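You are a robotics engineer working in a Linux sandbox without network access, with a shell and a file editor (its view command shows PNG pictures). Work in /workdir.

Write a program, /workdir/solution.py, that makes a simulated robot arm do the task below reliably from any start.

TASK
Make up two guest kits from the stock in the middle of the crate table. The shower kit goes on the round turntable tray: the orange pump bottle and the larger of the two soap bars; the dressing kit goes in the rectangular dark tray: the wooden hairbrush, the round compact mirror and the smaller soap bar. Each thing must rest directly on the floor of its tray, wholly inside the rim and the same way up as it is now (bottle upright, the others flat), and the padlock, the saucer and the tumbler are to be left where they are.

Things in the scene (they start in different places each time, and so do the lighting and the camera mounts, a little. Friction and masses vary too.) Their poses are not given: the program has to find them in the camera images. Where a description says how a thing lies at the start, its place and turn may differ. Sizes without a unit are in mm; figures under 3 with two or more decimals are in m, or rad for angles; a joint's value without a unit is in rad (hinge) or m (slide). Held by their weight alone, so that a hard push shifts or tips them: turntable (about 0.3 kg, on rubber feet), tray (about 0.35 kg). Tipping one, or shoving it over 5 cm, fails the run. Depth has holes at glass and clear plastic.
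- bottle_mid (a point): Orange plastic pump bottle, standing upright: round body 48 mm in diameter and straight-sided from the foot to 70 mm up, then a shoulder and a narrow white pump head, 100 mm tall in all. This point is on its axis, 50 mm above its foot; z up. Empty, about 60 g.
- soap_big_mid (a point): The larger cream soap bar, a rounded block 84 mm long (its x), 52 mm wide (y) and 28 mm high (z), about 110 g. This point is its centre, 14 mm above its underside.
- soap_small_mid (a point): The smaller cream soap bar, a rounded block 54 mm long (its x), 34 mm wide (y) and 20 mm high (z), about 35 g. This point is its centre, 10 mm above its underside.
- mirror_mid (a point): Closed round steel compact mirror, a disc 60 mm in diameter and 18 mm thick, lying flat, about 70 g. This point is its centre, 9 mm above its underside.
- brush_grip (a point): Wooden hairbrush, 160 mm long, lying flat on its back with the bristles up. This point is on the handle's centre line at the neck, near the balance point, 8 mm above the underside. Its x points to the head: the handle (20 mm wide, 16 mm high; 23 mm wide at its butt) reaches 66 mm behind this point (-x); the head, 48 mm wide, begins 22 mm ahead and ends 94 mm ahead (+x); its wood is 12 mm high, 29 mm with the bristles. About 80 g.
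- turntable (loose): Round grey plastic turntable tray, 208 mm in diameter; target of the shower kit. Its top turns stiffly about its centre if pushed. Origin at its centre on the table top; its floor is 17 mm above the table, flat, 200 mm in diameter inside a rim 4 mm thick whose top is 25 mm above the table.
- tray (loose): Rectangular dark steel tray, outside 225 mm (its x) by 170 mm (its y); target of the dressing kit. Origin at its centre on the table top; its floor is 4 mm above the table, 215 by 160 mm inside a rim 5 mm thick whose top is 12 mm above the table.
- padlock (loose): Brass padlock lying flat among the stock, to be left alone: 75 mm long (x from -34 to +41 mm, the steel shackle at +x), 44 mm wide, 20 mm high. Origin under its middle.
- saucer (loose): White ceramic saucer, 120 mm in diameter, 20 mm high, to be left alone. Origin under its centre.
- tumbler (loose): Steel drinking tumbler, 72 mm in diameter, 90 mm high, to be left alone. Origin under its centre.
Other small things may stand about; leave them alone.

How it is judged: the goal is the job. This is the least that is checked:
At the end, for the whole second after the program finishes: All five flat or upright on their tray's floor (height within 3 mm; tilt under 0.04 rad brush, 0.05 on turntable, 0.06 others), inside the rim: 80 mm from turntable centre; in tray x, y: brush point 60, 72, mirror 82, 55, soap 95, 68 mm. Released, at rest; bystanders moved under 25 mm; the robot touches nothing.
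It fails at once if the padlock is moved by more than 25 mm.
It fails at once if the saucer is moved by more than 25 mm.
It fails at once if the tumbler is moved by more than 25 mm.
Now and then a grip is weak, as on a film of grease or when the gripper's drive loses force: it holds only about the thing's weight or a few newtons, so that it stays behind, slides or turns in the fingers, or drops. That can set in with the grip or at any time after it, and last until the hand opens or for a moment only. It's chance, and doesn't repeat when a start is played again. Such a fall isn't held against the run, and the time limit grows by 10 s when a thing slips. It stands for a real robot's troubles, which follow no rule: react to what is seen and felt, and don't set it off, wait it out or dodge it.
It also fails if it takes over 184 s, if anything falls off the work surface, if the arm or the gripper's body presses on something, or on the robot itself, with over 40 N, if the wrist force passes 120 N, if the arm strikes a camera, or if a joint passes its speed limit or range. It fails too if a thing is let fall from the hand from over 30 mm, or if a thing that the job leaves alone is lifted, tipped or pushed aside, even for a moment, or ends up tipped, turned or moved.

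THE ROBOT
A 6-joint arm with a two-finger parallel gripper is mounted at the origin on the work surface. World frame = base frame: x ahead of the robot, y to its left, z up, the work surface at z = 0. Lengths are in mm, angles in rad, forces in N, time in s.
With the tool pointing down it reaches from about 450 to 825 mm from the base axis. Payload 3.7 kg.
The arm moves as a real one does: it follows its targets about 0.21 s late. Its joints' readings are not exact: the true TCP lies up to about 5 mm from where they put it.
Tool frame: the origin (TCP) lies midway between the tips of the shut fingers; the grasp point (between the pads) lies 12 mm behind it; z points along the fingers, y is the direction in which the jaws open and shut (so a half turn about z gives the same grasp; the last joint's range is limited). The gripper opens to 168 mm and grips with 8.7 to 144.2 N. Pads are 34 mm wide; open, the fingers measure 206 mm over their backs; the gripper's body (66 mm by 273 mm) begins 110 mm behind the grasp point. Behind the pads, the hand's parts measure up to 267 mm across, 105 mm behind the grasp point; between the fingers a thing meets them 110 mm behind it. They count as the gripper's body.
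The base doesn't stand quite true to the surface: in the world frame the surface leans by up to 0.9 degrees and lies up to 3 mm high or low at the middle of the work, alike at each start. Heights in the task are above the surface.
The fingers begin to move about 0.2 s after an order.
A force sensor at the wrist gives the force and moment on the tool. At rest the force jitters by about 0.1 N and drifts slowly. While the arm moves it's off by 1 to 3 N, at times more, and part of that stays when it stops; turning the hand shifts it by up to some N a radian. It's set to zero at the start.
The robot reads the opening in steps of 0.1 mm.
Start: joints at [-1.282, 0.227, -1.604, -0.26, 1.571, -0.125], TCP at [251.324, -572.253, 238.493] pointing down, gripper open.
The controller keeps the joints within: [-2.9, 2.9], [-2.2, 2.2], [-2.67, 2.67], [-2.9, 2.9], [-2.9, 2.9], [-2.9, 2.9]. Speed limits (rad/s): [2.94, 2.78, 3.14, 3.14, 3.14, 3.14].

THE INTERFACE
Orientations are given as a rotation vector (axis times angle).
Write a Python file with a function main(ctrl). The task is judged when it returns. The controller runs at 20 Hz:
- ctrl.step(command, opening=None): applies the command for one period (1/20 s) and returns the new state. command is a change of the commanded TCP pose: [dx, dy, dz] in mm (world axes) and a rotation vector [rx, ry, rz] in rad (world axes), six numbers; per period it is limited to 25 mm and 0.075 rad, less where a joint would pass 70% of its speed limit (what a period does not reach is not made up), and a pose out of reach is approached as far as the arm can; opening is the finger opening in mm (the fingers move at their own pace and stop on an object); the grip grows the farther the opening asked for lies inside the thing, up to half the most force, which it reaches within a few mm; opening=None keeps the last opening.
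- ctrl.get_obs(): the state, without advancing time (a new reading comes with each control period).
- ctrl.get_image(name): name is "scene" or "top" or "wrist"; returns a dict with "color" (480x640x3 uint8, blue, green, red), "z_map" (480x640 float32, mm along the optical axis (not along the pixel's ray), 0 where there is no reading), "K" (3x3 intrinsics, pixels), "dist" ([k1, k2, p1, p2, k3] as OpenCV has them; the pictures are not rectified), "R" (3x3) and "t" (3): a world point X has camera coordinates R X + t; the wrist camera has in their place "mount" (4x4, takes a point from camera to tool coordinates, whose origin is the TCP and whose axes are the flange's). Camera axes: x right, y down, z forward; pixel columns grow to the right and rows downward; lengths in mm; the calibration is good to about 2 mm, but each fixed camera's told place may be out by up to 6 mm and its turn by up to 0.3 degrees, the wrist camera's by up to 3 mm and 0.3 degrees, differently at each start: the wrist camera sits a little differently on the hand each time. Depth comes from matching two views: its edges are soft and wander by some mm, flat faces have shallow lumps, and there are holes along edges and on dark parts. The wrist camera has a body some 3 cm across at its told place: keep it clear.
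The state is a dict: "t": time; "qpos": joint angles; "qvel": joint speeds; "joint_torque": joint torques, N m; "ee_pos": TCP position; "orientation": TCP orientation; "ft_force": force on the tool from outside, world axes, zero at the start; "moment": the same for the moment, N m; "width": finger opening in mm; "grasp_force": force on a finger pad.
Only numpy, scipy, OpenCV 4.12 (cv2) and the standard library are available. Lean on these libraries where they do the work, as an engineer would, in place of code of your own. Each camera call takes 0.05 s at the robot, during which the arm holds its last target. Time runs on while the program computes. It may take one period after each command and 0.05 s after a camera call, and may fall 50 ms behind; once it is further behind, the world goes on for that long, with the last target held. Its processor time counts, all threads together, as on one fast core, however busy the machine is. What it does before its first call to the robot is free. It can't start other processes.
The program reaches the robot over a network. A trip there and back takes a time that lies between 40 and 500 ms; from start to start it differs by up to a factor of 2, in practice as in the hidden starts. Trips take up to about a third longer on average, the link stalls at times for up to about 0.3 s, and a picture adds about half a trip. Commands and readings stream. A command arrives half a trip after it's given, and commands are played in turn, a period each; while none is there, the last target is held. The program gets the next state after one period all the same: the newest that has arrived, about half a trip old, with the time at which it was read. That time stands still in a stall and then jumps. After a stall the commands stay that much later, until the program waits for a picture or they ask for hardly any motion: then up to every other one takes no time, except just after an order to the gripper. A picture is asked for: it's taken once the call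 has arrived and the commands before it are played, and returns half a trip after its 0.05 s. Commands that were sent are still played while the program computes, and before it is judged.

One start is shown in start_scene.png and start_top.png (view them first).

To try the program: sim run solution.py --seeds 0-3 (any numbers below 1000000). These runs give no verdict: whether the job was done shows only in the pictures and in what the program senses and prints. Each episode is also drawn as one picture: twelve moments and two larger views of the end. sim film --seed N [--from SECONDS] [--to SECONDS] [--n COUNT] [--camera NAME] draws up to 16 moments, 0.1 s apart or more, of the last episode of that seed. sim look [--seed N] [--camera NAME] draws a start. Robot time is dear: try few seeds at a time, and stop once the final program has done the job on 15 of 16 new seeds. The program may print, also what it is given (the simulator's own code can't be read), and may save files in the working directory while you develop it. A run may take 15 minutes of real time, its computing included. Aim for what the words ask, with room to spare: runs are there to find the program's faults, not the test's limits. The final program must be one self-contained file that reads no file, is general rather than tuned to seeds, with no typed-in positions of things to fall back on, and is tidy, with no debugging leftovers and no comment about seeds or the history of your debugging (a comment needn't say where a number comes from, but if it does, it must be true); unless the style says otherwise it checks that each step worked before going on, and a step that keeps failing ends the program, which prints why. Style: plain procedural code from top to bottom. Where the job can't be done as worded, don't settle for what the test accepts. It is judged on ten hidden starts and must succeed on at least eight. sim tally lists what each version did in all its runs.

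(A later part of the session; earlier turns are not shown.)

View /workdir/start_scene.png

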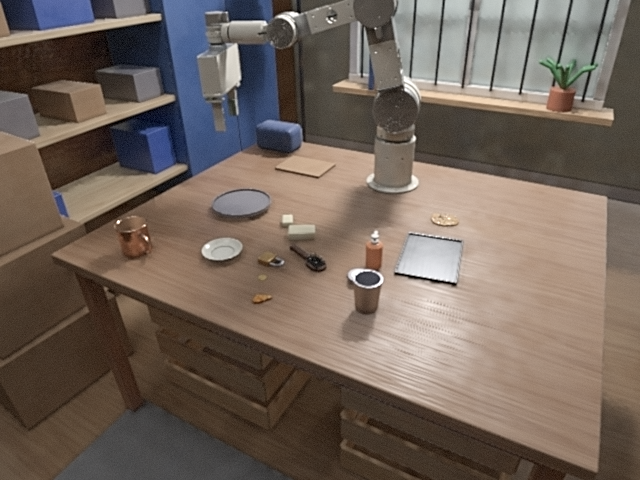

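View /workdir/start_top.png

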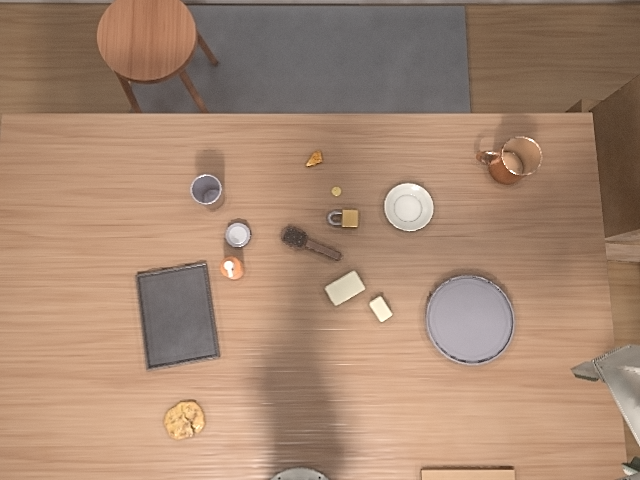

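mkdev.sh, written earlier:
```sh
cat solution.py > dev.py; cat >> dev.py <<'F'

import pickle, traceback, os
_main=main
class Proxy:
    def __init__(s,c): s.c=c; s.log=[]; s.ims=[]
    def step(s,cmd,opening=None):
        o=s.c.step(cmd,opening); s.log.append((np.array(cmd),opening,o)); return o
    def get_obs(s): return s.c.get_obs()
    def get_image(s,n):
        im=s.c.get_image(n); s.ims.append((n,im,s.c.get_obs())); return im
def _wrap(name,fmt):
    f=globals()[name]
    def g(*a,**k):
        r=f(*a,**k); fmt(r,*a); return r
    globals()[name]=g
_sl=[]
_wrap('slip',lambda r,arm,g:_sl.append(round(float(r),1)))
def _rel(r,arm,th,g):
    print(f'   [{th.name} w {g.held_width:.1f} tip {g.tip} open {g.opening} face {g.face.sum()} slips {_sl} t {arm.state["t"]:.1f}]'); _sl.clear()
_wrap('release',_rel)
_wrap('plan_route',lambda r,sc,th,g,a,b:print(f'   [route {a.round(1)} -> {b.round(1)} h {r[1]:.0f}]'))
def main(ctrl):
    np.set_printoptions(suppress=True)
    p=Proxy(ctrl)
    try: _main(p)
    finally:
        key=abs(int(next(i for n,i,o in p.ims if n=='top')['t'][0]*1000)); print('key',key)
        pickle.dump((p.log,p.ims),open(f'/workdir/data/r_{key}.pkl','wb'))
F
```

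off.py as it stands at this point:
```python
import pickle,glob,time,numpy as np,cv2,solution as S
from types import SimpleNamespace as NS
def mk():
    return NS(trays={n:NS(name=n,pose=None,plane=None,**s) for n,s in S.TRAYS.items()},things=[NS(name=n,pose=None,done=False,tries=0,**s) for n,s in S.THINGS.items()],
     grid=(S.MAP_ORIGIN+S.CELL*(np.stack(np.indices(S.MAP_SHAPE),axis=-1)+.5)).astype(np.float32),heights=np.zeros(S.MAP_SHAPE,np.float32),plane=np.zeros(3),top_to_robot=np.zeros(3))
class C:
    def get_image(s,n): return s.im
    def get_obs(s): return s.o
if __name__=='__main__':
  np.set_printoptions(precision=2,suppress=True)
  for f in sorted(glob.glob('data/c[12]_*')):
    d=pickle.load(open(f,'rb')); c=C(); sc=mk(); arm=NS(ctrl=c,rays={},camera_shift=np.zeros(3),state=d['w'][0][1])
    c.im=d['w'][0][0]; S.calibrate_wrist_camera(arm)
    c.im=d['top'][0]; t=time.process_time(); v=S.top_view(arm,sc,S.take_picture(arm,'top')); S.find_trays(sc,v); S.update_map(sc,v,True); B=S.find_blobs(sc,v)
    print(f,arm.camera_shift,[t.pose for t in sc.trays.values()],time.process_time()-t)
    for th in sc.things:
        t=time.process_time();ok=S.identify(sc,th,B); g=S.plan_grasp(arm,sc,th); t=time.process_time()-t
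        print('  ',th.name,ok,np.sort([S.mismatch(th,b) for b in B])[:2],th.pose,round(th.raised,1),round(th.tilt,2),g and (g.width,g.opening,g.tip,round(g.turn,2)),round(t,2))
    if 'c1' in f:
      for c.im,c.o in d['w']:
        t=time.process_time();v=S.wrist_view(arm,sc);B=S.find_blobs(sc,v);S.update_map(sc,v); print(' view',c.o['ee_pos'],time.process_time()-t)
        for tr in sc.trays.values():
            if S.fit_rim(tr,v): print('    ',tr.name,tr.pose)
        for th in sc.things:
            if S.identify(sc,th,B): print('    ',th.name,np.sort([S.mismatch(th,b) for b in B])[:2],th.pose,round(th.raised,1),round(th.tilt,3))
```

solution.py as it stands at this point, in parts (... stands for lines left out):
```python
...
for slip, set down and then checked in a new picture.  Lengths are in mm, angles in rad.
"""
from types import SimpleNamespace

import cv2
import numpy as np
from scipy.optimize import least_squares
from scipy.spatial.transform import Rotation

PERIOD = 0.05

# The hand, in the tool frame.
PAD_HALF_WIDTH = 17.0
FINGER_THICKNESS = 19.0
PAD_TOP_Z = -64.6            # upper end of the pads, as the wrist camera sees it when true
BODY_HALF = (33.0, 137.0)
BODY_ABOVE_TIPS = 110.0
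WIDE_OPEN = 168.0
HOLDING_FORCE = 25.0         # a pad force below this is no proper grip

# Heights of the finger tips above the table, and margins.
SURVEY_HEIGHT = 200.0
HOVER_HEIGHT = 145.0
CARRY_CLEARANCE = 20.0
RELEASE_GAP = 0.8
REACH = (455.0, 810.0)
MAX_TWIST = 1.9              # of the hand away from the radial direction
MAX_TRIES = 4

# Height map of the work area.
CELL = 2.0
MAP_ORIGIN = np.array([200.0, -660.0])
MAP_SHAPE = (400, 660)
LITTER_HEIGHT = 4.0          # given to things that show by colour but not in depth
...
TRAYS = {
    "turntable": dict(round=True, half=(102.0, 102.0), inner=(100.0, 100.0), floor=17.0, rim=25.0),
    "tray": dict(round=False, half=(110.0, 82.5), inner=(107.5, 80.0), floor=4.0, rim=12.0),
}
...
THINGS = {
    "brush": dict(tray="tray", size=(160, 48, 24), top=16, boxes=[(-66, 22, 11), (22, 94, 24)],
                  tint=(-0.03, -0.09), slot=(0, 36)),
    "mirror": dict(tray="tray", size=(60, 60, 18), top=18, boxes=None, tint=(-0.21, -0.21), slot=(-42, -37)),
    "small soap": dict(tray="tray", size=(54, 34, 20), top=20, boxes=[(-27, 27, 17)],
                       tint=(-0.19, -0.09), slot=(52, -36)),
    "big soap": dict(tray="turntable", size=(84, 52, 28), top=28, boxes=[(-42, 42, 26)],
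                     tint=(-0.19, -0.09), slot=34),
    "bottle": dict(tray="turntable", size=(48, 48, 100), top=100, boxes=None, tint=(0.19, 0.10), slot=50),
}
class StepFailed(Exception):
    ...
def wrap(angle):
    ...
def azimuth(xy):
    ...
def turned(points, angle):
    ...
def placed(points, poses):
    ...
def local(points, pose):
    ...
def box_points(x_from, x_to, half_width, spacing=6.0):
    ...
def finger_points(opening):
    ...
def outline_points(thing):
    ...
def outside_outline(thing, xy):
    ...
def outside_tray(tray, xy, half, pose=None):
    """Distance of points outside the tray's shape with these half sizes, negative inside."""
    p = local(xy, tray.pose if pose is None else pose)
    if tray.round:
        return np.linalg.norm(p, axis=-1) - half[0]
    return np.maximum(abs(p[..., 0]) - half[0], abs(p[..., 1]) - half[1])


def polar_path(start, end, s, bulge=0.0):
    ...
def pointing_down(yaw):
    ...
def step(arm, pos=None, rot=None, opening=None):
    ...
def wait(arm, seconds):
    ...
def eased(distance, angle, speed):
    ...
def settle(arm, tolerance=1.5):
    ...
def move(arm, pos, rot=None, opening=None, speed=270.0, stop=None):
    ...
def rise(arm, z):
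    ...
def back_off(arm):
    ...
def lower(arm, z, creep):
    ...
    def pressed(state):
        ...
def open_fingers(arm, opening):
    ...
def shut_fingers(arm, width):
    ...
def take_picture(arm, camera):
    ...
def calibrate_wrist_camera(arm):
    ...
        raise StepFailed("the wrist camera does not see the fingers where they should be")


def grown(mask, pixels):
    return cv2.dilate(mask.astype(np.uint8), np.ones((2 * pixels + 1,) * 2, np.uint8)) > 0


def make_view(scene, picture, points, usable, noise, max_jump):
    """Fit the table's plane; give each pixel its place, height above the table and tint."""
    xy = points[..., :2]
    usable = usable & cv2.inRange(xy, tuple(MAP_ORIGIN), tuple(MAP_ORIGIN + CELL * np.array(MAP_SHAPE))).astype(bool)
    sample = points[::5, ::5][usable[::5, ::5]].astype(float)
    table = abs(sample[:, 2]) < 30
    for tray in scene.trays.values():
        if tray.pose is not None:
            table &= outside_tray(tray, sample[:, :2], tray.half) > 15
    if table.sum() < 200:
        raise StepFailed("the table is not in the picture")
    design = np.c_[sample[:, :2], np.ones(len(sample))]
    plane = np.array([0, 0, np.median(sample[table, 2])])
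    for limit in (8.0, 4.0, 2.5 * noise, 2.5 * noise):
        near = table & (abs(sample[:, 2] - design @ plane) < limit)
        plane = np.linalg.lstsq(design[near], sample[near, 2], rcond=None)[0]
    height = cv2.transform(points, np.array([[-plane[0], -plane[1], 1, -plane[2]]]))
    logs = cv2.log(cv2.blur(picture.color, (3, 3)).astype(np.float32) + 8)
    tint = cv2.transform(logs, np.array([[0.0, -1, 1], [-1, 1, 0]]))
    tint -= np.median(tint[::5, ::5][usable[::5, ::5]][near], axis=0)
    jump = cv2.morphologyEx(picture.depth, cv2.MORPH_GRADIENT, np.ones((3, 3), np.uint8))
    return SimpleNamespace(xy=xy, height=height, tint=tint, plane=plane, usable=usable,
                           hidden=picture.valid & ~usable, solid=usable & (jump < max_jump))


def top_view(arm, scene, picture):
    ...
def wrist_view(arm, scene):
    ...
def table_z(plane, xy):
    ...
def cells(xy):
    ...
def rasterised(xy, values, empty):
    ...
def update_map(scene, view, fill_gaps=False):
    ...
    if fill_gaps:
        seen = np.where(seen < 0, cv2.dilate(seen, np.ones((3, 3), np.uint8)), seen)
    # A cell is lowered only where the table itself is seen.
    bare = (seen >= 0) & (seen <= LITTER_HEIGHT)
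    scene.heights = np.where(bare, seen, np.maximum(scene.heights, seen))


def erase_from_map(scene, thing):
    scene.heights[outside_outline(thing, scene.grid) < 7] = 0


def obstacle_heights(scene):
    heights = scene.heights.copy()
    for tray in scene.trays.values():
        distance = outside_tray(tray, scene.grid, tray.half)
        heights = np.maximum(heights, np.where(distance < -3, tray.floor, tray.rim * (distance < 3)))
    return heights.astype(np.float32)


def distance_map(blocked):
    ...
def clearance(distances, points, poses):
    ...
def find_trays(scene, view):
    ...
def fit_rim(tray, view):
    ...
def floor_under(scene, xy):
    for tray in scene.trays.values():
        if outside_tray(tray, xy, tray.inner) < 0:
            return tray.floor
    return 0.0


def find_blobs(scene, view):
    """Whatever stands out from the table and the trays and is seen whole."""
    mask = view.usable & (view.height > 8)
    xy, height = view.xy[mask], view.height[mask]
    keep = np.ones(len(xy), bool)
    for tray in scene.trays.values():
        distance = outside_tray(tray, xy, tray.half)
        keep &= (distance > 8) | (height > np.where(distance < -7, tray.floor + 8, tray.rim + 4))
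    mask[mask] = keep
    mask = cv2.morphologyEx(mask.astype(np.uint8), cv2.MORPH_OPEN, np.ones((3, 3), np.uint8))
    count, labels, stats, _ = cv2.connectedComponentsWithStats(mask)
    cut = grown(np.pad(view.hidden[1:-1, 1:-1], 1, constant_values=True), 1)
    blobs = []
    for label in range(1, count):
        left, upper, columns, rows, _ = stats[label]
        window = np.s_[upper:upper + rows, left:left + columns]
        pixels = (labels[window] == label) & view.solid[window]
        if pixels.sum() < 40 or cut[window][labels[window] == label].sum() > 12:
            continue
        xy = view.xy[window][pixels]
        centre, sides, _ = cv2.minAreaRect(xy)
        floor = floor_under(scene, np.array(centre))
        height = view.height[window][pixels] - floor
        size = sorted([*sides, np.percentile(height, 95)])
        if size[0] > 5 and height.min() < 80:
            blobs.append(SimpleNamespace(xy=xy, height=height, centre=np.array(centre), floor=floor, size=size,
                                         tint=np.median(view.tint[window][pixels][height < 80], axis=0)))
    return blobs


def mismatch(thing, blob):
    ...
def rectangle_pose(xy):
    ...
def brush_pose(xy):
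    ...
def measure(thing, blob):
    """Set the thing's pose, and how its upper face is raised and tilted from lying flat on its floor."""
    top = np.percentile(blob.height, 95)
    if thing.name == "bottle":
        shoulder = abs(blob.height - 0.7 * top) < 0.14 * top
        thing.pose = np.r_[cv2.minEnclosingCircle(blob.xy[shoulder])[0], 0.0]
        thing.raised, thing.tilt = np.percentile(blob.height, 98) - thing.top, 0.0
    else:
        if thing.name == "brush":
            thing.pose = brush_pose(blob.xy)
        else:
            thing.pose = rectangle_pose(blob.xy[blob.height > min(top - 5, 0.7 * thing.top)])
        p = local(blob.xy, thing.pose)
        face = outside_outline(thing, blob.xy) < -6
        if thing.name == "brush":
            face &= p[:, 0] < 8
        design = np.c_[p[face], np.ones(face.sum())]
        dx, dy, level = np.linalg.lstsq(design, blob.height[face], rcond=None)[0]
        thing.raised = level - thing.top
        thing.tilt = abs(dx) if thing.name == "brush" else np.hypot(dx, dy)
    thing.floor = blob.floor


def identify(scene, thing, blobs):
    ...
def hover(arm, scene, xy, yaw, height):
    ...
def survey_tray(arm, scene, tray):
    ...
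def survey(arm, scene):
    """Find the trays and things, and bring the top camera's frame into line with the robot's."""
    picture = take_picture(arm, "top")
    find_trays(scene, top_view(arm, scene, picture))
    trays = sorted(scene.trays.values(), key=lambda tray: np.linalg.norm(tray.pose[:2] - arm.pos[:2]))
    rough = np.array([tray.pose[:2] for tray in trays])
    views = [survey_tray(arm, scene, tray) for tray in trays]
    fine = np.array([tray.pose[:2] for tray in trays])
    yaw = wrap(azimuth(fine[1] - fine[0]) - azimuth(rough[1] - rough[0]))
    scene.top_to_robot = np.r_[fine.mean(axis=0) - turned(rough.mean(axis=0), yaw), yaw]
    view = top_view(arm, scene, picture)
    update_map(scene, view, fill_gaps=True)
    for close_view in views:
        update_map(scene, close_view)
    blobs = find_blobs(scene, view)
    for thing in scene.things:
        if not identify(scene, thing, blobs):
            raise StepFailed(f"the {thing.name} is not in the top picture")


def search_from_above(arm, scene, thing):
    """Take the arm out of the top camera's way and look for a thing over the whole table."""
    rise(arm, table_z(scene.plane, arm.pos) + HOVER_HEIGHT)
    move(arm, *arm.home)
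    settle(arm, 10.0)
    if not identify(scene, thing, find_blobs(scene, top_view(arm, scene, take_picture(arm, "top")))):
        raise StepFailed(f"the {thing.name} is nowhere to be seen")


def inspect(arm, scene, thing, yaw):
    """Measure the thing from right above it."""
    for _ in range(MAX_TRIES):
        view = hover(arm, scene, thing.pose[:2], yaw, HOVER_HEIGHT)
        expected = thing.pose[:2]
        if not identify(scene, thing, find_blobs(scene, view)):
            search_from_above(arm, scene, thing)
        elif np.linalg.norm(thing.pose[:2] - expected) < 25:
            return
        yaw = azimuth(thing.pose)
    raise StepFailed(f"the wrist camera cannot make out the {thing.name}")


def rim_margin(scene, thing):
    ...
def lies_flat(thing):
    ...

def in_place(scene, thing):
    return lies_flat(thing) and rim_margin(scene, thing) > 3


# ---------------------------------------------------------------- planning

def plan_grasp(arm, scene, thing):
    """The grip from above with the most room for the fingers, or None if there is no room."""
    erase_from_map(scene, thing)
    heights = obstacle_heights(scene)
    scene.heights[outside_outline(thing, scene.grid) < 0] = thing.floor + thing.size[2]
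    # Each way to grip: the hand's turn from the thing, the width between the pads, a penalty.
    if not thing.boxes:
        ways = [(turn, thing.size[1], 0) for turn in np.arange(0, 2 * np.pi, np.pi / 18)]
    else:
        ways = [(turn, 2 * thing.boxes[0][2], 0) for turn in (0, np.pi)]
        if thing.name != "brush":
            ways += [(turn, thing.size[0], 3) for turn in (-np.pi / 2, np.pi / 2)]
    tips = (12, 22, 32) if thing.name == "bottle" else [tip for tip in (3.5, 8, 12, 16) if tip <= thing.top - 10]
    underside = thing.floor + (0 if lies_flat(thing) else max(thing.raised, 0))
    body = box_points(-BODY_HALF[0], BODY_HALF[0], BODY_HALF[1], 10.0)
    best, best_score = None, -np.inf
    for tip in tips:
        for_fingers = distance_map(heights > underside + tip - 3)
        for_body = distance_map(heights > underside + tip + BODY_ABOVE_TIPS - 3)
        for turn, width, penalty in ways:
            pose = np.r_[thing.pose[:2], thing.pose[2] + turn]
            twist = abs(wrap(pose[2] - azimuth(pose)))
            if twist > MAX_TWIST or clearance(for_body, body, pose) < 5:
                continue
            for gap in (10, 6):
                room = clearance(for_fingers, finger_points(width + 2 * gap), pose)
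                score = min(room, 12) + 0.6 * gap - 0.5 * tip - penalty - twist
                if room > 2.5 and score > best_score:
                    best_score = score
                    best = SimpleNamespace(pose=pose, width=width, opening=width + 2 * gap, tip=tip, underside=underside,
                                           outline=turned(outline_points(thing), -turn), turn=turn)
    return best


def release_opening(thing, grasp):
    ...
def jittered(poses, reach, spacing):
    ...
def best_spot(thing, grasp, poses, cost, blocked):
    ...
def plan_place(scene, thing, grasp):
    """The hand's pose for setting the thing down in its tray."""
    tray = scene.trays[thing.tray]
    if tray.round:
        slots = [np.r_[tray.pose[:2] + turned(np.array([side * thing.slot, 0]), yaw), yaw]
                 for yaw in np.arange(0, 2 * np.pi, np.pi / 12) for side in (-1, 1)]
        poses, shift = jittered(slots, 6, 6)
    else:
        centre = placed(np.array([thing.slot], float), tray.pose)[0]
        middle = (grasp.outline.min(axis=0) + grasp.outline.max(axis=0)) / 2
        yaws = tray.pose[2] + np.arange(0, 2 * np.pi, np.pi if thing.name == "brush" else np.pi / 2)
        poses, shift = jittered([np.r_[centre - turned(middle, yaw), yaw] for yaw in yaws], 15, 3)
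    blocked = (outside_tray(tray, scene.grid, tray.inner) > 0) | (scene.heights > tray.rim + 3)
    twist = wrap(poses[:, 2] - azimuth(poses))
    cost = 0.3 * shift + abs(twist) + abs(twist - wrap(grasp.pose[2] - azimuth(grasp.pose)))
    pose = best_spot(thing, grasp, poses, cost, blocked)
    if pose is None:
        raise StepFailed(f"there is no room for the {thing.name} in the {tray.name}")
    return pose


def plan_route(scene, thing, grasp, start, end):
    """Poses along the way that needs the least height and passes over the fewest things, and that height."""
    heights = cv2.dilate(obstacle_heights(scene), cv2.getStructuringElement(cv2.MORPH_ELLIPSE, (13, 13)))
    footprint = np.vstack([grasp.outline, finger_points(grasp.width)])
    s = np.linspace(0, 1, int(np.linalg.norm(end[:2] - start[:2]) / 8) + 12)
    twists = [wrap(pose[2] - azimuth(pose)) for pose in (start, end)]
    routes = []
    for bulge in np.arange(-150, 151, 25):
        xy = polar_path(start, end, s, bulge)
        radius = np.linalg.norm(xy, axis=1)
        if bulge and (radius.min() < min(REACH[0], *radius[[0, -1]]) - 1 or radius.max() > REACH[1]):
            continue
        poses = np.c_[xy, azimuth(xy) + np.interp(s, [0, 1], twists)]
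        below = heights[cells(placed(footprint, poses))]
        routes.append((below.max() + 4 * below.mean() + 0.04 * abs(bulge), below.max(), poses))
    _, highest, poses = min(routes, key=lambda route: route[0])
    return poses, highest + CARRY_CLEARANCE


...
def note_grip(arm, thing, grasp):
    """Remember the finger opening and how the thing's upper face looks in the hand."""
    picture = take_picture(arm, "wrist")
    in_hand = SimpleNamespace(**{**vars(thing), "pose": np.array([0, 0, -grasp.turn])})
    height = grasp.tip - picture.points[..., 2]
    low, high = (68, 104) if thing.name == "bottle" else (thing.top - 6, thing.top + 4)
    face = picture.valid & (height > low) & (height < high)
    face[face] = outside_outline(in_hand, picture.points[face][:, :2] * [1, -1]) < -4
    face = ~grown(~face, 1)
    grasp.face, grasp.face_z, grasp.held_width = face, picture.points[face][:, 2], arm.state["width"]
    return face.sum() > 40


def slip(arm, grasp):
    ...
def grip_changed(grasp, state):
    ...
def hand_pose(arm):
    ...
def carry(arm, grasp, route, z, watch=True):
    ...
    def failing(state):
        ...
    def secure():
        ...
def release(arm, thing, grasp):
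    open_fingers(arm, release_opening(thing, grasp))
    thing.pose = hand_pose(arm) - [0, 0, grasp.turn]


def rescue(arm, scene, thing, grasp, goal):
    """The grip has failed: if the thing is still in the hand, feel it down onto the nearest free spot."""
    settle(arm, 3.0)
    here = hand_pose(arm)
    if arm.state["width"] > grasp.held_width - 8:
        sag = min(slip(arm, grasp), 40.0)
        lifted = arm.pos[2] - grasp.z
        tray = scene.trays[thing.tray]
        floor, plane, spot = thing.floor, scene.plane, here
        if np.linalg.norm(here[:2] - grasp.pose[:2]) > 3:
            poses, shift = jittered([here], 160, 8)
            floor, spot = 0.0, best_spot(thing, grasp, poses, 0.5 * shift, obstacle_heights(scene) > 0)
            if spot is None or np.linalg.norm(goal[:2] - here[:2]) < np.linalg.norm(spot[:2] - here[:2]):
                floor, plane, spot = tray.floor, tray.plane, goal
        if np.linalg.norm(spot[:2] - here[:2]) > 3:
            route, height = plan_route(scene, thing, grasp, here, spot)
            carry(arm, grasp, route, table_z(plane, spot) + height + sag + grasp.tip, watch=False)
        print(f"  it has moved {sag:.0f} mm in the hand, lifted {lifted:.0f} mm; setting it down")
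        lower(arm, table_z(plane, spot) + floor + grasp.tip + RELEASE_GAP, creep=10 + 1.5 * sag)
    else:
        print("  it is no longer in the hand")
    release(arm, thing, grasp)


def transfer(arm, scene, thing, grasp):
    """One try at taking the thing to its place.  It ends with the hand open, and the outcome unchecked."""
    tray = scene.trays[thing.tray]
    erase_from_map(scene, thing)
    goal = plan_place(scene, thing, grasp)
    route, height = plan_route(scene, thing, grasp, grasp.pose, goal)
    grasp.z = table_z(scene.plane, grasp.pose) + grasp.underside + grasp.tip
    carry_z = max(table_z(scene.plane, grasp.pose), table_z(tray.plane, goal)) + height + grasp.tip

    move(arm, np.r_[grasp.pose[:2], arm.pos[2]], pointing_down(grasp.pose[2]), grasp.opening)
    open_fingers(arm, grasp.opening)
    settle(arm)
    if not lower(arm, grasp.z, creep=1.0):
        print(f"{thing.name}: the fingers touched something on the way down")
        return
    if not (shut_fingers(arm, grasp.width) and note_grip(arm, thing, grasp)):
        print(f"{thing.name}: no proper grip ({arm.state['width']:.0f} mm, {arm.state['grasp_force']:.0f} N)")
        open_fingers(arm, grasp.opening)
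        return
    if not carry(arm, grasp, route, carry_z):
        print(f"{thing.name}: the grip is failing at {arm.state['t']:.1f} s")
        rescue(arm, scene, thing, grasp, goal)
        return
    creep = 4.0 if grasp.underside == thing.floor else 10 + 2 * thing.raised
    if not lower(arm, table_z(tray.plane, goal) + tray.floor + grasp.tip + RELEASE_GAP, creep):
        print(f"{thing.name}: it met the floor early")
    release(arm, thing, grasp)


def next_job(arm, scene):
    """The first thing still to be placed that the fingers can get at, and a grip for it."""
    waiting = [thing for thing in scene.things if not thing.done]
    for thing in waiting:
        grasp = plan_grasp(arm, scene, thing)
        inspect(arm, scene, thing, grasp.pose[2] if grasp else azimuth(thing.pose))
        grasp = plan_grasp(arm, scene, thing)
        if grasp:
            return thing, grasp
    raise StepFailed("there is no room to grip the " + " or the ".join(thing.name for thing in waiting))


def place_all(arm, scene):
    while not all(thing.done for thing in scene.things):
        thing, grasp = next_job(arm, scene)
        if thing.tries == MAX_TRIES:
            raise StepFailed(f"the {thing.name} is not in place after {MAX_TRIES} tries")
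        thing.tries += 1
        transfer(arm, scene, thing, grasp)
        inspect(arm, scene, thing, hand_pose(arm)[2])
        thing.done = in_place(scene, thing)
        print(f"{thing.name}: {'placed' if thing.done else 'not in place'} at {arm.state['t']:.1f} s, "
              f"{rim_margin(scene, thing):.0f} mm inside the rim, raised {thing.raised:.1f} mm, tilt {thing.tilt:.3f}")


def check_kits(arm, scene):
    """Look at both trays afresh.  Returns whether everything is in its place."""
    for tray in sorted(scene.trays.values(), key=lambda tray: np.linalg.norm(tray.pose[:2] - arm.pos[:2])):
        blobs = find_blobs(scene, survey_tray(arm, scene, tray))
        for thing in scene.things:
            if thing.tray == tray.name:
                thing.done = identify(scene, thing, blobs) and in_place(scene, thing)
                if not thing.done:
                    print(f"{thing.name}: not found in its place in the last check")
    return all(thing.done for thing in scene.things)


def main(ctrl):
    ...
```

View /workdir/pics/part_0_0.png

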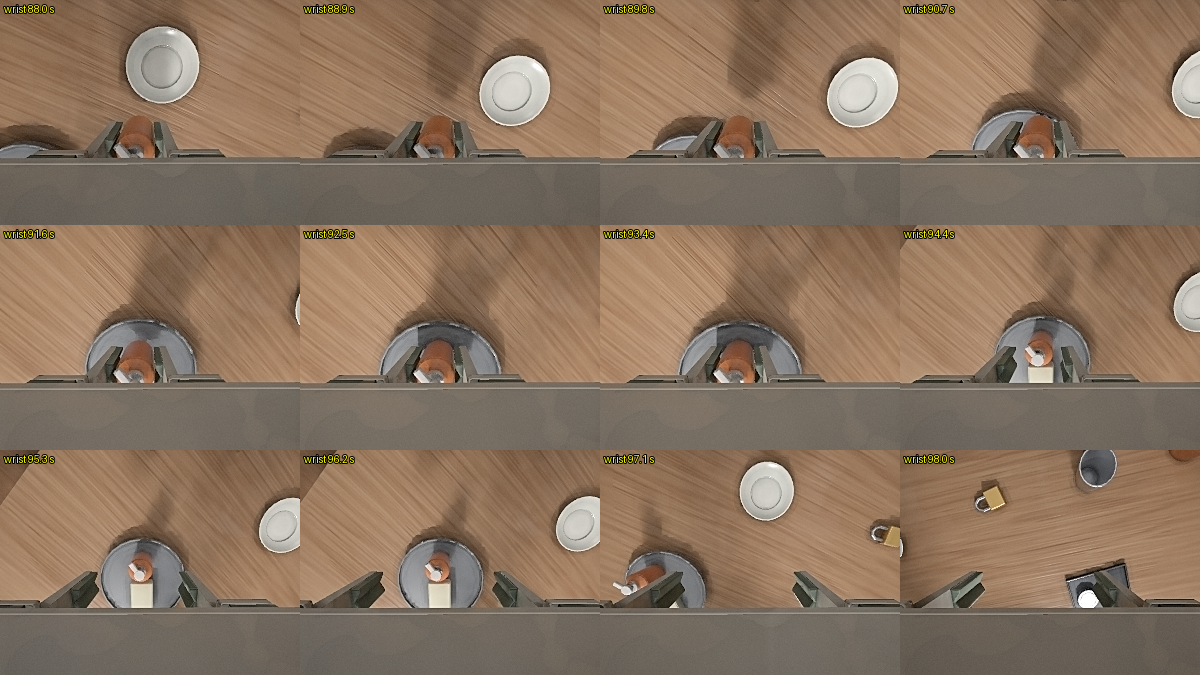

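```bash
cd /workdir; python3 - <<'E'
s=open('solution.py').read()
def R(a,b):
    global s
    assert s.count(a)==1,(a,s.count(a)); s=s.replace(a,b)
def F(name,new):
    global s
    i=s.index('def '+name+'('); j=s.index('\n\n\n',i); s=s[:i]+new.strip('\n')+s[j:]
R("noise, max_jump):","noise, tall_jump):")
R("""    return SimpleNamespace(xy=xy, height=height, tint=tint, plane=plane, usable=usable,
                           hidden=picture.valid & ~usable, solid=usable & (jump < max_jump))""",
"""    # Pixels on a jump in depth float between two surfaces and are not solid.
    solid = usable & (jump < np.where(height > 55, tall_jump, 14))
    return SimpleNamespace(xy=xy, height=height, tint=tint, plane=plane, usable=usable, solid=solid,
                           hidden=picture.valid & ~usable)""")
F('find_blobs','''
def find_blobs(scene, view, known):
    """Whatever stands out from the table, the trays and the known things, and is seen whole."""
    mask = view.usable & (view.height > 8)
    xy, height = view.xy[mask], view.height[mask]
    keep = np.ones(len(xy), bool)
    for tray in scene.trays.values():
        distance = outside_tray(tray, xy, tray.half)
        keep &= (distance > 8) | (height > np.where(distance < -7, tray.floor + 8, tray.rim + 4))
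    for thing in known:
        keep &= (outside_outline(thing, xy) > 3) | (height > thing.floor + thing.size[2] + 8)
    mask[mask] = keep
    mask = (cv2.morphologyEx(mask.astype(np.uint8), cv2.MORPH_OPEN, np.ones((3, 3), np.uint8)) > 0) & view.solid
    xy, height, tint = view.xy[mask], view.height[mask], view.tint[mask]
    cut = grown(np.pad(view.hidden[1:-1, 1:-1], 1, constant_values=True), 1)[mask]
    labels = cv2.connectedComponents(grown(rasterised(xy, 1, 0), 1).astype(np.uint8))[1][cells(xy)]
    blobs = []
    for label in np.flatnonzero(np.bincount(labels) > 40):
        own = labels == label
        centre, sides, _ = cv2.minAreaRect(xy[own])
        floor = floor_under(scene, np.array(centre))
        size = sorted([*sides, np.percentile(height[own], 95) - floor])
        coloured = own & (height < floor + 80)
        if size[0] > 5 and coloured.any() and cut[own].sum() < 12:
            blobs.append(SimpleNamespace(xy=xy[own], height=height[own] - floor, floor=floor, size=size,
                                         tint=np.median(tint[coloured], axis=0)))
    return blobs
''')
F('identify','''
def identify(scene, thing, view):
    """Measure the thing from the blob most like it.  Returns whether there is one."""
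    known = [other for other in scene.things if other is not thing and other.pose is not None]
    best = min(find_blobs(scene, view, known), key=lambda blob: mismatch(thing, blob), default=None)
    if best is None or mismatch(thing, best) > 0.85:
        return False
    measure(thing, best)
    return True
''')
R("""    blobs = find_blobs(scene, view)
    for thing in scene.things:
        if not identify(scene, thing, blobs):""","""    for thing in scene.things:
        if not identify(scene, thing, view):""")
R('identify(scene, thing, find_blobs(scene, top_view(arm, scene, take_picture(arm, "top"))))','identify(scene, thing, top_view(arm, scene, take_picture(arm, "top")))')
R("""        if not identify(scene, thing, find_blobs(scene, view)):""","""        for tray in scene.trays.values():
            if outside_tray(tray, expected, tray.half) < 50:
                fit_rim(tray, view)
        if not identify(scene, thing, view):""")
R("blobs = find_blobs(scene, survey_tray(arm, scene, tray))","view = survey_tray(arm, scene, tray)")
R("thing.done = identify(scene, thing, blobs) and","thing.done = identify(scene, thing, view) and")
R("        thing.raised, thing.tilt = np.percentile(blob.height, 98) - thing.top, 0.0","        thing.raised, thing.slope = np.percentile(blob.height, 98) - thing.top, np.zeros(2)")
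R("""        thing.raised = level - thing.top
        thing.tilt = abs(dx) if thing.name == "brush" else np.hypot(dx, dy)
    thing.floor = blob.floor""","""        thing.raised, thing.slope = level - thing.top, np.array([dx, 0.0 if thing.name == "brush" else dy])
    thing.floor, thing.tilt = blob.floor, np.hypot(*thing.slope)""")
F('plan_grasp','''
def ways_to_grip(thing):
    """Each as the hand's turn from the thing, its shift along the thing, the width gripped and a penalty."""
    if not thing.boxes:
        return [(turn, 0, thing.size[1], 0) for turn in np.arange(0, 2 * np.pi, np.pi / 18)]
    shifts = (0, -15, -30) if thing.name == "brush" else np.array([0, -0.15, 0.15, -0.3, 0.3]) * thing.size[0]
    ways = [(turn, shift, 2 * thing.boxes[0][2], 0.4 * abs(shift)) for turn in (0, np.pi) for shift in shifts]
    if thing.name != "brush":
        ways += [(turn, 0, thing.size[0], 3) for turn in (-np.pi / 2, np.pi / 2)]
    return ways


def plan_grasp(scene, thing):
    """The grip from above with the most room for the fingers, or None if there is no room."""
    heights = obstacle_heights(scene, thing)
    raised, slope = (0.0, np.zeros(2)) if lies_flat(thing) else (thing.raised, thing.slope)
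    body = box_points(-BODY_HALF[0], BODY_HALF[0], BODY_HALF[1], 10.0)
    best, best_score = None, -np.inf
    # `level` is the height of the finger tips above the table, `tip` above the thing's underside.
    for level in thing.floor + np.arange(3.5, min(raised + thing.top, 40), 3.0):
        for_fingers = distance_map(heights > level - 2.4)
        for_body = distance_map(heights > level + BODY_ABOVE_TIPS)
        for turn, shift, width, penalty in ways_to_grip(thing):
            pose = np.r_[placed(np.array([[shift, 0.0]]), thing.pose)[0], thing.pose[2] + turn]
            tip = level - (thing.floor + raised + slope[0] * shift)
            twist = abs(wrap(pose[2] - azimuth(pose)))
            if twist > MAX_TWIST or not -3 < tip < thing.top - 7 or clearance(for_body, body, pose) < 5:
                continue
            for gap in (10, 6):
                room = clearance(for_fingers, finger_points(width + 2 * gap), pose)
                score = min(room, 8) + 0.6 * gap - 0.6 * abs(tip - 3.5) - penalty - twist
                if room > 2.5 and score > best_score:
                    best_score = score
                    best = SimpleNamespace(pose=pose, width=width, opening=width + 2 * gap, level=level, tip=tip,
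                                           held=np.r_[turned(np.array([-shift, 0.0]), -turn), -turn])
    if best:
        # held: the thing's pose in the hand.  droop: how far a tilted thing may hang below its middle.
        best.outline = placed(outline_points(thing), best.held)
        best.droop = np.hypot(*slope) * np.linalg.norm(best.outline, axis=1).max() + max(-best.tip, 0)
    return best
''')
R('''def erase_from_map(scene, thing):
    scene.heights[outside_outline(thing, scene.grid) < 7] = 0


def obstacle_heights(scene):
    heights = scene.heights.copy()
''','''def map_without(scene, thing):
    return np.where(outside_outline(thing, scene.grid) < 7, 0, scene.heights)


def obstacle_heights(scene, ignoring=None):
    """The height map with the trays drawn in."""
    heights = map_without(scene, ignoring) if ignoring else scene.heights
''')
R('''    """The hand's pose for setting the thing down in its tray."""''','''    """The hand's pose for setting the thing down in its tray, or None if there is no room."""''')
R('''(scene.heights > tray.rim + 3)''','''(map_without(scene, thing) > tray.rim + 3)''')
R('''    pose = best_spot(thing, grasp, poses, cost, blocked)
    if pose is None:
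        raise StepFailed(f"there is no room for the {thing.name} in the {tray.name}")
    return pose''','''    if tray.round:
        # Keep the side that faces the stock free for what comes next.
        cost += 0.1 * np.maximum(abs(tray.pose[1]) - abs(poses[:, 1]), 0)
    return best_spot(thing, grasp, poses, cost, blocked)''')
F('plan_route','''
def plan_route(heights, grasp, start, end):
    """Rows of x, y, yaw and the height of the thing's underside, along the lowest and freest of several ways."""
    heights = cv2.dilate(heights, cv2.getStructuringElement(cv2.MORPH_ELLIPSE, (15, 15)))
    footprint = np.vstack([grasp.outline, finger_points(grasp.width)])
    s = np.linspace(0, 1, int(np.linalg.norm(end[:2] - start[:2]) / 8) + 12)
    twists = [wrap(pose[2] - azimuth(pose)) for pose in (start, end)]
    routes = []
    for bulge in np.arange(-150, 151, 25):
        xy = polar_path(start, end, s, bulge)
        radius = np.linalg.norm(xy, axis=1)
        if bulge and (radius.min() < min(REACH[0], *radius[[0, -1]]) - 1 or radius.max() > REACH[1]):
            continue
        poses = np.c_[xy, azimuth(xy) + np.interp(s, [0, 1], twists)]
        below = heights[cells(placed(footprint, poses))]
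        # Climb to and come down from each obstacle on a gentle slope.
        height = (below.max(axis=1) - 0.4 * cdist(xy, xy)).max(axis=1)
        cost = height.max() + height.mean() + 4 * below.mean() + 0.06 * abs(bulge)
        routes.append((cost, np.c_[poses, height + CARRY_CLEARANCE + grasp.droop]))
    return min(routes, key=lambda route: route[0])[1]


def plan_job(scene, thing):
    """A grip and a route to the thing's place, or None if there is no room for either."""
    grasp = plan_grasp(scene, thing)
    goal = plan_place(scene, thing, grasp) if grasp else None
    if goal is None:
        return None
    return SimpleNamespace(grasp=grasp, goal=goal,
                           route=plan_route(obstacle_heights(scene, thing), grasp, grasp.pose, goal))
''')
R("from scipy.spatial.transform","from scipy.spatial.distance import cdist\nfrom scipy.spatial.transform")
R('"pose": np.array([0, 0, -grasp.turn])','"pose": grasp.held')
R("(thing.top - 6, thing.top + 4)","(thing.top - 6 - grasp.droop, thing.top + 4 + grasp.droop)")
F('carry','''
def carry(arm, grasp, route, ground, watch=True):
    """Lift and follow the route in short legs.  Returns False as soon as the grip is seen to fail.

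    ground: the table's z at the start and at the end of the route.
    """
    def failing(state):
        return watch and grip_changed(grasp, state)

    def secure():
        return not watch or (slip(arm, grasp) < 3 and not failing(step(arm)))

    knots = np.linspace(0, 1, len(route))
    path = np.c_[route[:, :2], route[:, 3] + grasp.tip + np.interp(knots, [0, 1], ground), route[:, 2]]
    if not move(arm, path[0, :3], speed=100.0, stop=failing):
        return False
    settle(arm, 6.0)
    length = np.linalg.norm(np.diff(path[:, :3], axis=0), axis=1).sum()
    legs = int(length / LEG_LENGTH) + 1
    for leg in range(legs):
        if not secure():
            return False
        for s in eased(length / legs, np.ptp(path[:, 3]) / legs, 140.0):
            x, y, z, yaw = (np.interp((leg + s) / legs, knots, column) for column in path.T)
            if failing(step(arm, np.array([x, y, z]), pointing_down(yaw))):
                return False
    settle(arm)
    return secure()
''')
R("RELEASE_GAP = 0.8\n","RELEASE_GAP = 0.8\nLEG_LENGTH = 65.0            # carried this far between looks at the grip\n")
R("    thing.pose = hand_pose(arm) - [0, 0, grasp.turn]","    hand = hand_pose(arm)\n    thing.pose = np.r_[placed(grasp.held[None, :2], hand)[0], hand[2] + grasp.held[2]]")
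F('rescue','''
def rescue(arm, scene, thing, job):
    """The grip has failed: if the thing is still in the hand, feel it down onto the nearest free spot."""
    grasp, tray = job.grasp, scene.trays[thing.tray]
    settle(arm, 4.0)
    if arm.state["width"] < grasp.held_width - 12:
        print(f"{thing.name}: it has left the hand")
        return
    sag = min(slip(arm, grasp), 40.0)
    print(f"{thing.name}: it has moved {sag:.0f} mm in the hand; setting it down")
    here = hand_pose(arm)
    ground, level = table_z(scene.plane, here), grasp.level
    if np.linalg.norm(here[:2] - grasp.pose[:2]) > 5:
        heights = obstacle_heights(scene)
        poses, shift = jittered([here], 160, 8)
        spot = best_spot(thing, grasp, poses, 0.5 * shift, heights > 0)
        if spot is None or np.linalg.norm(job.goal[:2] - here[:2]) < np.linalg.norm(spot[:2] - here[:2]) + 30:
            spot, level = job.goal, tray.floor + grasp.tip
        else:
            level = grasp.tip
        plane = min((scene.plane, grasp.pose), (tray.plane, job.goal),
                    key=lambda seen: np.linalg.norm(seen[1][:2] - spot[:2]))[0]
        ground = table_z(plane, spot)
        if np.linalg.norm(spot[:2] - here[:2]) > 3:
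            carry(arm, grasp, plan_route(heights, grasp, here, spot), [ground + sag] * 2, watch=False)
    lower(arm, ground + level + RELEASE_GAP, creep=8 + 1.5 * sag + grasp.droop)
''')
F('transfer','''
def transfer(arm, scene, thing, job):
    """One try at taking the thing to its place.  It ends with the hand open and the outcome unchecked."""
    grasp, tray = job.grasp, scene.trays[thing.tray]
    ground = table_z(scene.plane, grasp.pose), table_z(tray.plane, job.goal)
    scene.heights = map_without(scene, thing)
    move(arm, np.r_[grasp.pose[:2], arm.pos[2]], pointing_down(grasp.pose[2]), grasp.opening)
    open_fingers(arm, grasp.opening)
    settle(arm)
    if not lower(arm, ground[0] + grasp.level, creep=1.0 if lies_flat(thing) else 6.0):
        print(f"{thing.name}: the fingers touched something on the way down")
        return
    if not (shut_fingers(arm, grasp.width) and note_grip(arm, thing, grasp)):
        print(f"{thing.name}: no proper grip ({arm.state['width']:.0f} mm, {arm.state['grasp_force']:.0f} N)")
        open_fingers(arm, grasp.opening)
        return
    if not carry(arm, grasp, job.route, ground):
        print(f"{thing.name}: the grip is failing at {arm.state['t']:.1f} s")
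        rescue(arm, scene, thing, job)
    elif not lower(arm, ground[1] + tray.floor + grasp.tip + RELEASE_GAP, creep=4 + 1.5 * grasp.droop):
        print(f"{thing.name}: it met the floor early")
    release(arm, thing, grasp)
''')
F('next_job','''
def next_job(arm, scene):
    """The next thing to place, measured from close by, and the plan for it.

    A thing waits its turn while the fingers cannot get at it or it would have to be carried high.
    """
    waiting = sorted((thing for thing in scene.things if not thing.done), key=lambda thing: -thing.tries)
    put_off = []
    for thing in waiting:
        job = plan_job(scene, thing)
        if job and (job.route[:, 3].max() < 80 or thing.tries):
            inspect(arm, scene, thing, job.grasp.pose[2])
            job = plan_job(scene, thing)
            if job:
                return thing, job
        put_off.append(thing)
    for thing in put_off:
        inspect(arm, scene, thing, azimuth(thing.pose))
        job = plan_job(scene, thing)
        if job:
            return thing, job
    raise StepFailed("there is no room to grip or to set down the " + " or the ".join(thing.name for thing in waiting))
''')
R("thing, grasp = next_job(arm, scene)","thing, job = next_job(arm, scene)")
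R("transfer(arm, scene, thing, grasp)\n","transfer(arm, scene, thing, job)\n")
open('solution.py','w').write(s)

s=open('mkdev.sh').read()
R("_wrap('plan_route',lambda r,sc,th,g,a,b:print(f'   [route {a.round(1)} -> {b.round(1)} h {r[1]:.0f}]'))",
"""_wrap('next_job',lambda r,*a:print(f'   [{r[0].name} {r[1].grasp.pose.round(1)} -> {r[1].goal.round(1)} h {r[1].route[:,3].max():.0f} held {r[1].grasp.held.round(1)} droop {r[1].grasp.droop:.0f}]'))
_wrap('identify',lambda r,sc,th,v:r or print('   [not identified',th.name,']'))""")
R("        pickle.dump((p.log,p.ims),open(f'/workdir/data/r_{key}.pkl','wb'))","""        pickle.dump(p.log,open(f'/workdir/data/r_{key}.pkl','wb'))
        pickle.dump([x for x in p.ims if x[2]['width']>160][:28],open(f'/workdir/data/i_{key}.pkl','wb'))""")
open('mkdev.sh','w').write(s)
s=open('off.py').read()
s=s.replace("B=S.find_blobs(sc,v)","B=S.find_blobs(sc,v,[])").replace("S.identify(sc,th,B)","S.identify(sc,th,v)").replace("g=S.plan_grasp(arm,sc,th)","g=S.plan_job(sc,th);h=g.route[:,3].max().round();g=g.grasp").replace("round(g.turn,2)","g.held,h")
open('off.py','w').write(s)
E
python3 off.py | grep -v view | cut -c1-150
```

```text
data/c1_275602.pkl [1.91 0.78 1.04] [array([ 398.  , -370.  ,   -3.14], dtype=float32), array([410.  , 338.  ,  -0.07])] 0.34396377700000014
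   brush True [0.26 1.22] [ 559.19 -175.86    1.22] -1.1 0.0 (22, 42, np.float64(3.5), array([0., 0., 0.]), np.float64(120.0)) 0.11
   mirror True [0.13 0.79] [438.86 -37.69   1.91] -0.1 0.04 (60, 80, np.float64(3.5), array([-0.  ,  0.  , -4.36]), np.float64(49.0)) 0.11
   small soap True [0.21 0.85] [693.17   7.51   3.12] -1.1 0.01 (34, 54, np.float64(3.5), array([ 0.  ,  0.  , -3.14]), np.float64(32.0)) 0.1
   big soap True [0.15 0.87] [490.66 179.85   0.22] -0.6 0.01 (52, 72, np.float64(3.5), array([-0.,  0.,  0.]), np.float64(45.0)) 0.12
   bottle True [0.41 0.77] [613.62 -24.01   0.  ] 0.1 0.0 (48, 68, np.float64(3.5), array([ 0.,  0., -0.]), np.float64(45.0)) 0.18
     turntable [ 400.18 -377.17   -3.14]
     brush [0.3  2.51] [ 564.04 -187.25    1.21] 0.9 0.006
     brush [0.2  1.77] [ 561.59 -184.65    1.21] 1.0 0.006
     small soap [0.1  1.81] [699.83  -4.97   0.07] 0.0 0.018
     bottle [0.16 1.57] [620.94 -33.11   0.  ] 0.1 0.0
     tray [415.47 327.27  -0.05]
     small soap [] [528.69 160.52   0.75] 3.4 0.598
     tray [419.54 327.12  -0.04]
     small soap [0.14 2.27] [699.32  -3.77   0.07] -0.1 0.008
     bottle [0.32 4.66] [620.88 -30.56   0.  ] -0.2 0.0
     small soap [0.12 2.26] [700.9   -5.56   0.06] -0.1 0.004
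     mirror [0.1  0.88] [443.27 -43.8    0.31] 0.2 0.0
     small soap [0.12 1.  ] [699.52  -5.57   0.09] -0.1 0.006
     bottle [0.15 1.45] [620.91 -33.68   0.  ] 0.1 0.0
data/c1_293581.pkl [ 2.53 -1.65  0.94] [array([414., 398.,   0.], dtype=float32), array([ 426.  , -278.  ,   -3.03])] 0.3423910760000002
   brush True [0.3  1.24] [ 537.84 -102.19    5.41] 3.5 0.08 (22, 42, np.float64(3.0055321157657318), array([0., 0., 0.]), np.float64(40.0)) 0.1
   mirror True [0.13 0.93] [664.37 -80.34   0.78] -1.1 0.08 (60, 80, np.float64(4.599689578367975), array([ 0.  ,  0.  , -5.41]), np.float64(34.0)) 0.
   small soap True [0.14 0.92] [606.54  -9.57   0.64] -0.6 0.05 (34, 54, np.float64(4.110747513380538), array([-0.,  0.,  0.]), np.float64(42.0)) 0.09
   big soap True [0.15 0.98] [493.29 196.15   1.56] 0.6 0.05 (52, 72, np.float64(2.874637543196439), array([-0.,  0.,  0.]), np.float64(48.0)) 0.12
   bottle True [0.37 0.73] [479.76  70.87   0.  ] -0.2 0.0 (48, 68, np.float64(3.5), array([ 0.  ,  0.  , -0.17]), np.float64(51.0)) 0.18
     tray [ 422.68 -280.56   -3.06]
     brush [0.28 1.89] [ 535.17 -101.54    5.42] 1.1 0.005
     mirror [0.16 0.94] [664.56 -81.83   2.27] 0.2 0.003
     small soap [0.11 0.96] [605.52 -11.22   0.6 ] 0.0 0.019
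     turntable [411.79 396.07  -0.  ]
     bottle [0.49] [476.81  71.6    0.  ] 0.0 0.0
     mirror [0.11 0.97] [663.93 -81.2    1.32] 0.2 0.002
     small soap [0.15 1.03] [605.11 -10.92   0.61] 0.1 0.01
     tray [ 421.87 -279.22   -3.06]
     mirror [0.13 3.93] [664.88 -82.82   2.57] 0.2 0.003
     mirror [0.15 0.94] [664.78 -83.11   2.68] 0.2 0.008
     small soap [0.1  0.97] [605.43 -11.79   0.63] 0.1 0.002
data/c1_314069.pkl [ 2.98 -1.25 -0.28] [array([406., 366.,   0.], dtype=float32), array([ 430.  , -314.  ,    2.95])] 0.3351773720000004
   brush True [0.42 1.16] [572.19  -0.45   4.81] -1.5 0.0 (22, 42, np.float64(3.5), array([0., 0., 0.]), np.float64(32.0)) 0.09
   mirror True [0.22 0.83] [459.29 190.54   1.58] 0.2 0.09 (60, 80, np.float64(3.305850758624782), array([ 0.  ,  0.  , -5.06]), np.float64(51.0)) 0.1
   small soap True [0.19 0.83] [669.96  39.73   1.83] -0.6 0.07 (34, 54, np.float64(4.112029184295643), array([ 0.  ,  0.  , -3.14]), np.float64(40.0)
   big soap True [0.16 0.91] [450.35   4.31   2.47] -0.2 0.06 (52, 72, np.float64(3.7388035915765734), array([ 0.  ,  0.  , -3.14]), np.float64(48.0))
   bottle True [0.57 0.69] [ 646.58 -162.71    0.  ] -2.3 0.0 (48, 68, np.float64(3.5), array([ 0.  ,  0.  , -6.11]), np.float64(45.0)) 0.18
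     tray [ 424.61 -316.19    2.95]
     bottle [0.28] [ 644.42 -169.98    0.  ] 0.1 0.0
     brush [0.31 1.86] [568.18  -2.92   4.78] 1.2 0.012
     small soap [0.09 1.77] [666.37  37.75   1.71] -0.0 0.006
     bottle [0.31 1.97] [ 640.72 -164.3     0.  ] 0.3 0.0
     turntable [402.62 365.5   -0.  ]
     small soap [0.09 2.31] [665.39  38.22   1.74] 0.0 0.005
     tray [ 423.1  -314.28    2.96]
     small soap [0.11 2.36] [667.88  37.34   1.73] 0.0 0.008
     bottle [0.18 1.94] [ 642.7  -166.67    0.  ] 0.2 0.0
     brush [0.27 1.17] [569.69  -1.13   4.78] 1.1 0.007
     small soap [0.17 1.14] [667.78  38.74   1.75] 0.0 0.003
     big soap [0.1  1.03] [449.55   5.95   2.53] 0.0 0.003
data/c2_269526.pkl [ 0.2  -1.18 -1.78] [array([590., 378.,   0.], dtype=float32), array([ 566.  , -322.  ,    3.01])] 0.33849934099999945
   brush True [0.34 1.09] [ 627.97 -128.63    3.03] -0.9 0.01 (22, 42, np.float64(3.5), array([ 0.  , -0.  , -3.14]), np.float64(32.0)) 0.09
   mirror True [0.23 0.78] [458.06 -24.41   1.58] 0.5 0.05 (60, 80, np.float64(3.5), array([-0.  ,  0.  , -4.71]), np.float64(37.0)) 0.11
   small soap True [0.24 0.85] [526.22 110.23   2.25] -1.3 0.04 (34, 54, np.float64(3.5), array([ 0.  ,  0.  , -3.14]), np.float64(39.0)) 0.1
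   big soap True [0.12 0.91] [448.41 204.46   1.36] 0.2 0.04 (52, 72, np.float64(3.5), array([-0.,  0.,  0.]), np.float64(45.0)) 0.12
   bottle True [0.26 0.83] [626.8  28.6   0. ] -0.4 0.0 (48, 68, np.float64(3.5), array([ 0.  ,  0.  , -0.17]), np.float64(45.0)) 0.18
data/c2_286362.pkl [ 0.82 -1.92  2.83] [array([482., 282.,   0.], dtype=float32), array([ 514.  , -402.  ,    3.07])] 0.3431814289999995
   brush True [0.33 1.23] [650.   -25.29   2.64] 0.8 0.04 (22, 42, np.float64(3.5), array([ 0.  , -0.  , -3.14]), np.float64(38.0)) 0.1
   mirror True [0.14 0.89] [ 685.55 -164.95    1.58] -1.4 0.01 (60, 80, np.float64(3.5), array([-0.  ,  0.  , -4.54]), np.float64(32.0)) 0.11
   small soap True [0.2 0.9] [ 499.18 -107.75    1.12] 0.2 0.02 (34, 54, np.float64(3.5), array([-0.,  0.,  0.]), np.float64(32.0)) 0.1
   big soap True [0.14 0.83] [ 408.96 -172.75    2.87] -0.2 0.04 (52, 72, np.float64(3.5), array([ 0.  ,  0.  , -3.14]), np.float64(45.0)) 0.12
   bottle True [0.31 0.71] [607.45 154.97   0.  ] -0.7 0.0 (48, 68, np.float64(3.5), array([ 0.  ,  0.  , -0.17]), np.float64(45.0)) 0.18
data/c2_299436.pkl [ 1.66 -0.08  0.61] [array([406., 350.,   0.], dtype=float32), array([ 438.  , -354.  ,    3.07])] 0.3381206680000002
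   brush True [0.29 1.19] [ 458.79 -175.56    0.46] 1.3 0.03 (22, 42, np.float64(3.5), array([0., 0., 0.]), np.float64(32.0)) 0.09
   mirror True [0.15 0.85] [475.05  26.92   2.38] -0.9 0.08 (60, 80, np.float64(4.403958264458662), array([-0.  ,  0.  , -4.01]), np.float64(34.0)) 0.
   small soap True [0.22 0.91] [396.7  170.07   2.46] -0.5 0.08 (34, 54, np.float64(3.9875542058459423), array([ 0.  ,  0.  , -3.14]), np.float64(43.0
   big soap True [0.23 0.97] [706.24 -77.71   2.84] -0.6 0.02 (52, 72, np.float64(3.5), array([ 0.  ,  0.  , -3.14]), np.float64(45.0)) 0.12
   bottle True [0.3  1.46] [565.73 104.98   0.  ] -1.6 0.0 (48, 68, np.float64(3.5), array([ 0.  ,  0.  , -0.17]), np.float64(45.0)) 0.18
data/c2_305936.pkl [ 1.02 -0.17  1.25] [array([ 410.  , -298.  ,   -3.14], dtype=float32), array([430.  , 394.  ,   0.11])] 0.33593996599999976
   brush True [0.38 1.26] [666.97   2.     5.85] 0.7 0.01 (22, 42, np.float64(3.5), array([0., 0., 0.]), np.float64(41.0)) 0.1
   mirror True [0.2  0.92] [474.87 111.27   2.3 ] -0.7 0.05 (60, 80, np.float64(4.238605327114666), array([-0.  ,  0.  , -4.19]), np.float64(34.0)) 0.
   small soap True [0.23 0.89] [533.53 199.53   2.11] 0.3 0.05 (34, 54, np.float64(3.5), array([ 0.  ,  0.  , -3.14]), np.float64(32.0)) 0.1
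   big soap True [0.12 0.82] [ 644.32 -184.2     1.42] -0.5 0.06 (52, 72, np.float64(3.990583478308533), array([ 0.  ,  0.  , -3.14]), np.float64(48.0
   bottle True [0.52 0.81] [ 511.34 -167.83    0.  ] -0.9 0.0 (48, 68, np.float64(3.5), array([ 0.,  0., -0.]), np.float64(45.0)) 0.18
data/c2_312115.pkl [ 0.36 -1.25  2.13] [array([ 366.  , -426.  ,   -3.14], dtype=float32), array([366.  , 262.  ,  -0.13])] 0.33864737699999914
   brush True [0.31 1.19] [495.98  -5.29   1.55] -1.9 0.05 (22, 42, np.float64(5.378086233508737), array([0., 0., 0.]), np.float64(53.0)) 0.09
   mirror True [0.14 0.94] [672.61  -9.6    0.02] -1.2 0.06 (60, 80, np.float64(4.7119422134127085), array([ 0.,  0., -0.]), np.float64(43.0)) 0.1
   small soap True [0.06 0.9 ] [602.52  44.1    2.38] -1.3 0.03 (34, 54, np.float64(3.5), array([ 0.  ,  0.  , -3.14]), np.float64(33.0)) 0.09
   big soap True [0.16 0.86] [591.42 190.7    2.43] 0.3 0.04 (52, 72, np.float64(3.5), array([ 0.  ,  0.  , -3.14]), np.float64(45.0)) 0.12
   bottle True [0.43 0.85] [ 594.63 -165.27    0.  ] -0.7 0.0 (48, 68, np.float64(3.5), array([ 0.  ,  0.  , -5.93]), np.float64(45.0)) 0.18
data/c2_321949.pkl [-1.73 -1.78 -0.25] [array([ 394.  , -318.  ,   -3.14], dtype=float32), array([446.  , 390.  ,  -0.19])] 0.33740335799999954
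   brush True [0.3  1.33] [687.43 197.96   4.98] 1.5 0.04 (22, 42, np.float64(3.5), array([ 0.  , -0.  , -3.14]), np.float64(32.0)) 0.1
   mirror True [0.18 0.9 ] [504.14 122.35   1.56] -0.0 0.04 (60, 80, np.float64(3.5), array([ 0.  ,  0.  , -4.89]), np.float64(32.0)) 0.11
   small soap True [0.22 0.81] [630.95  14.68   0.83] -0.1 0.07 (54, 74, np.float64(3.6235044006212505), array([0.  , 0.  , 1.57]), np.float64(34.0)) 
   big soap True [0.2  0.88] [498.02 -32.82   1.42] -0.5 0.04 (84, 104, np.float64(3.5), array([0.  , 0.  , 1.57]), np.float64(45.0)) 0.12
   bottle True [0.31 1.48] [ 569.55 -139.42    0.  ] -0.9 0.0 (48, 68, np.float64(3.5), array([ 0.  ,  0.  , -6.11]), np.float64(45.0)) 0.17
```

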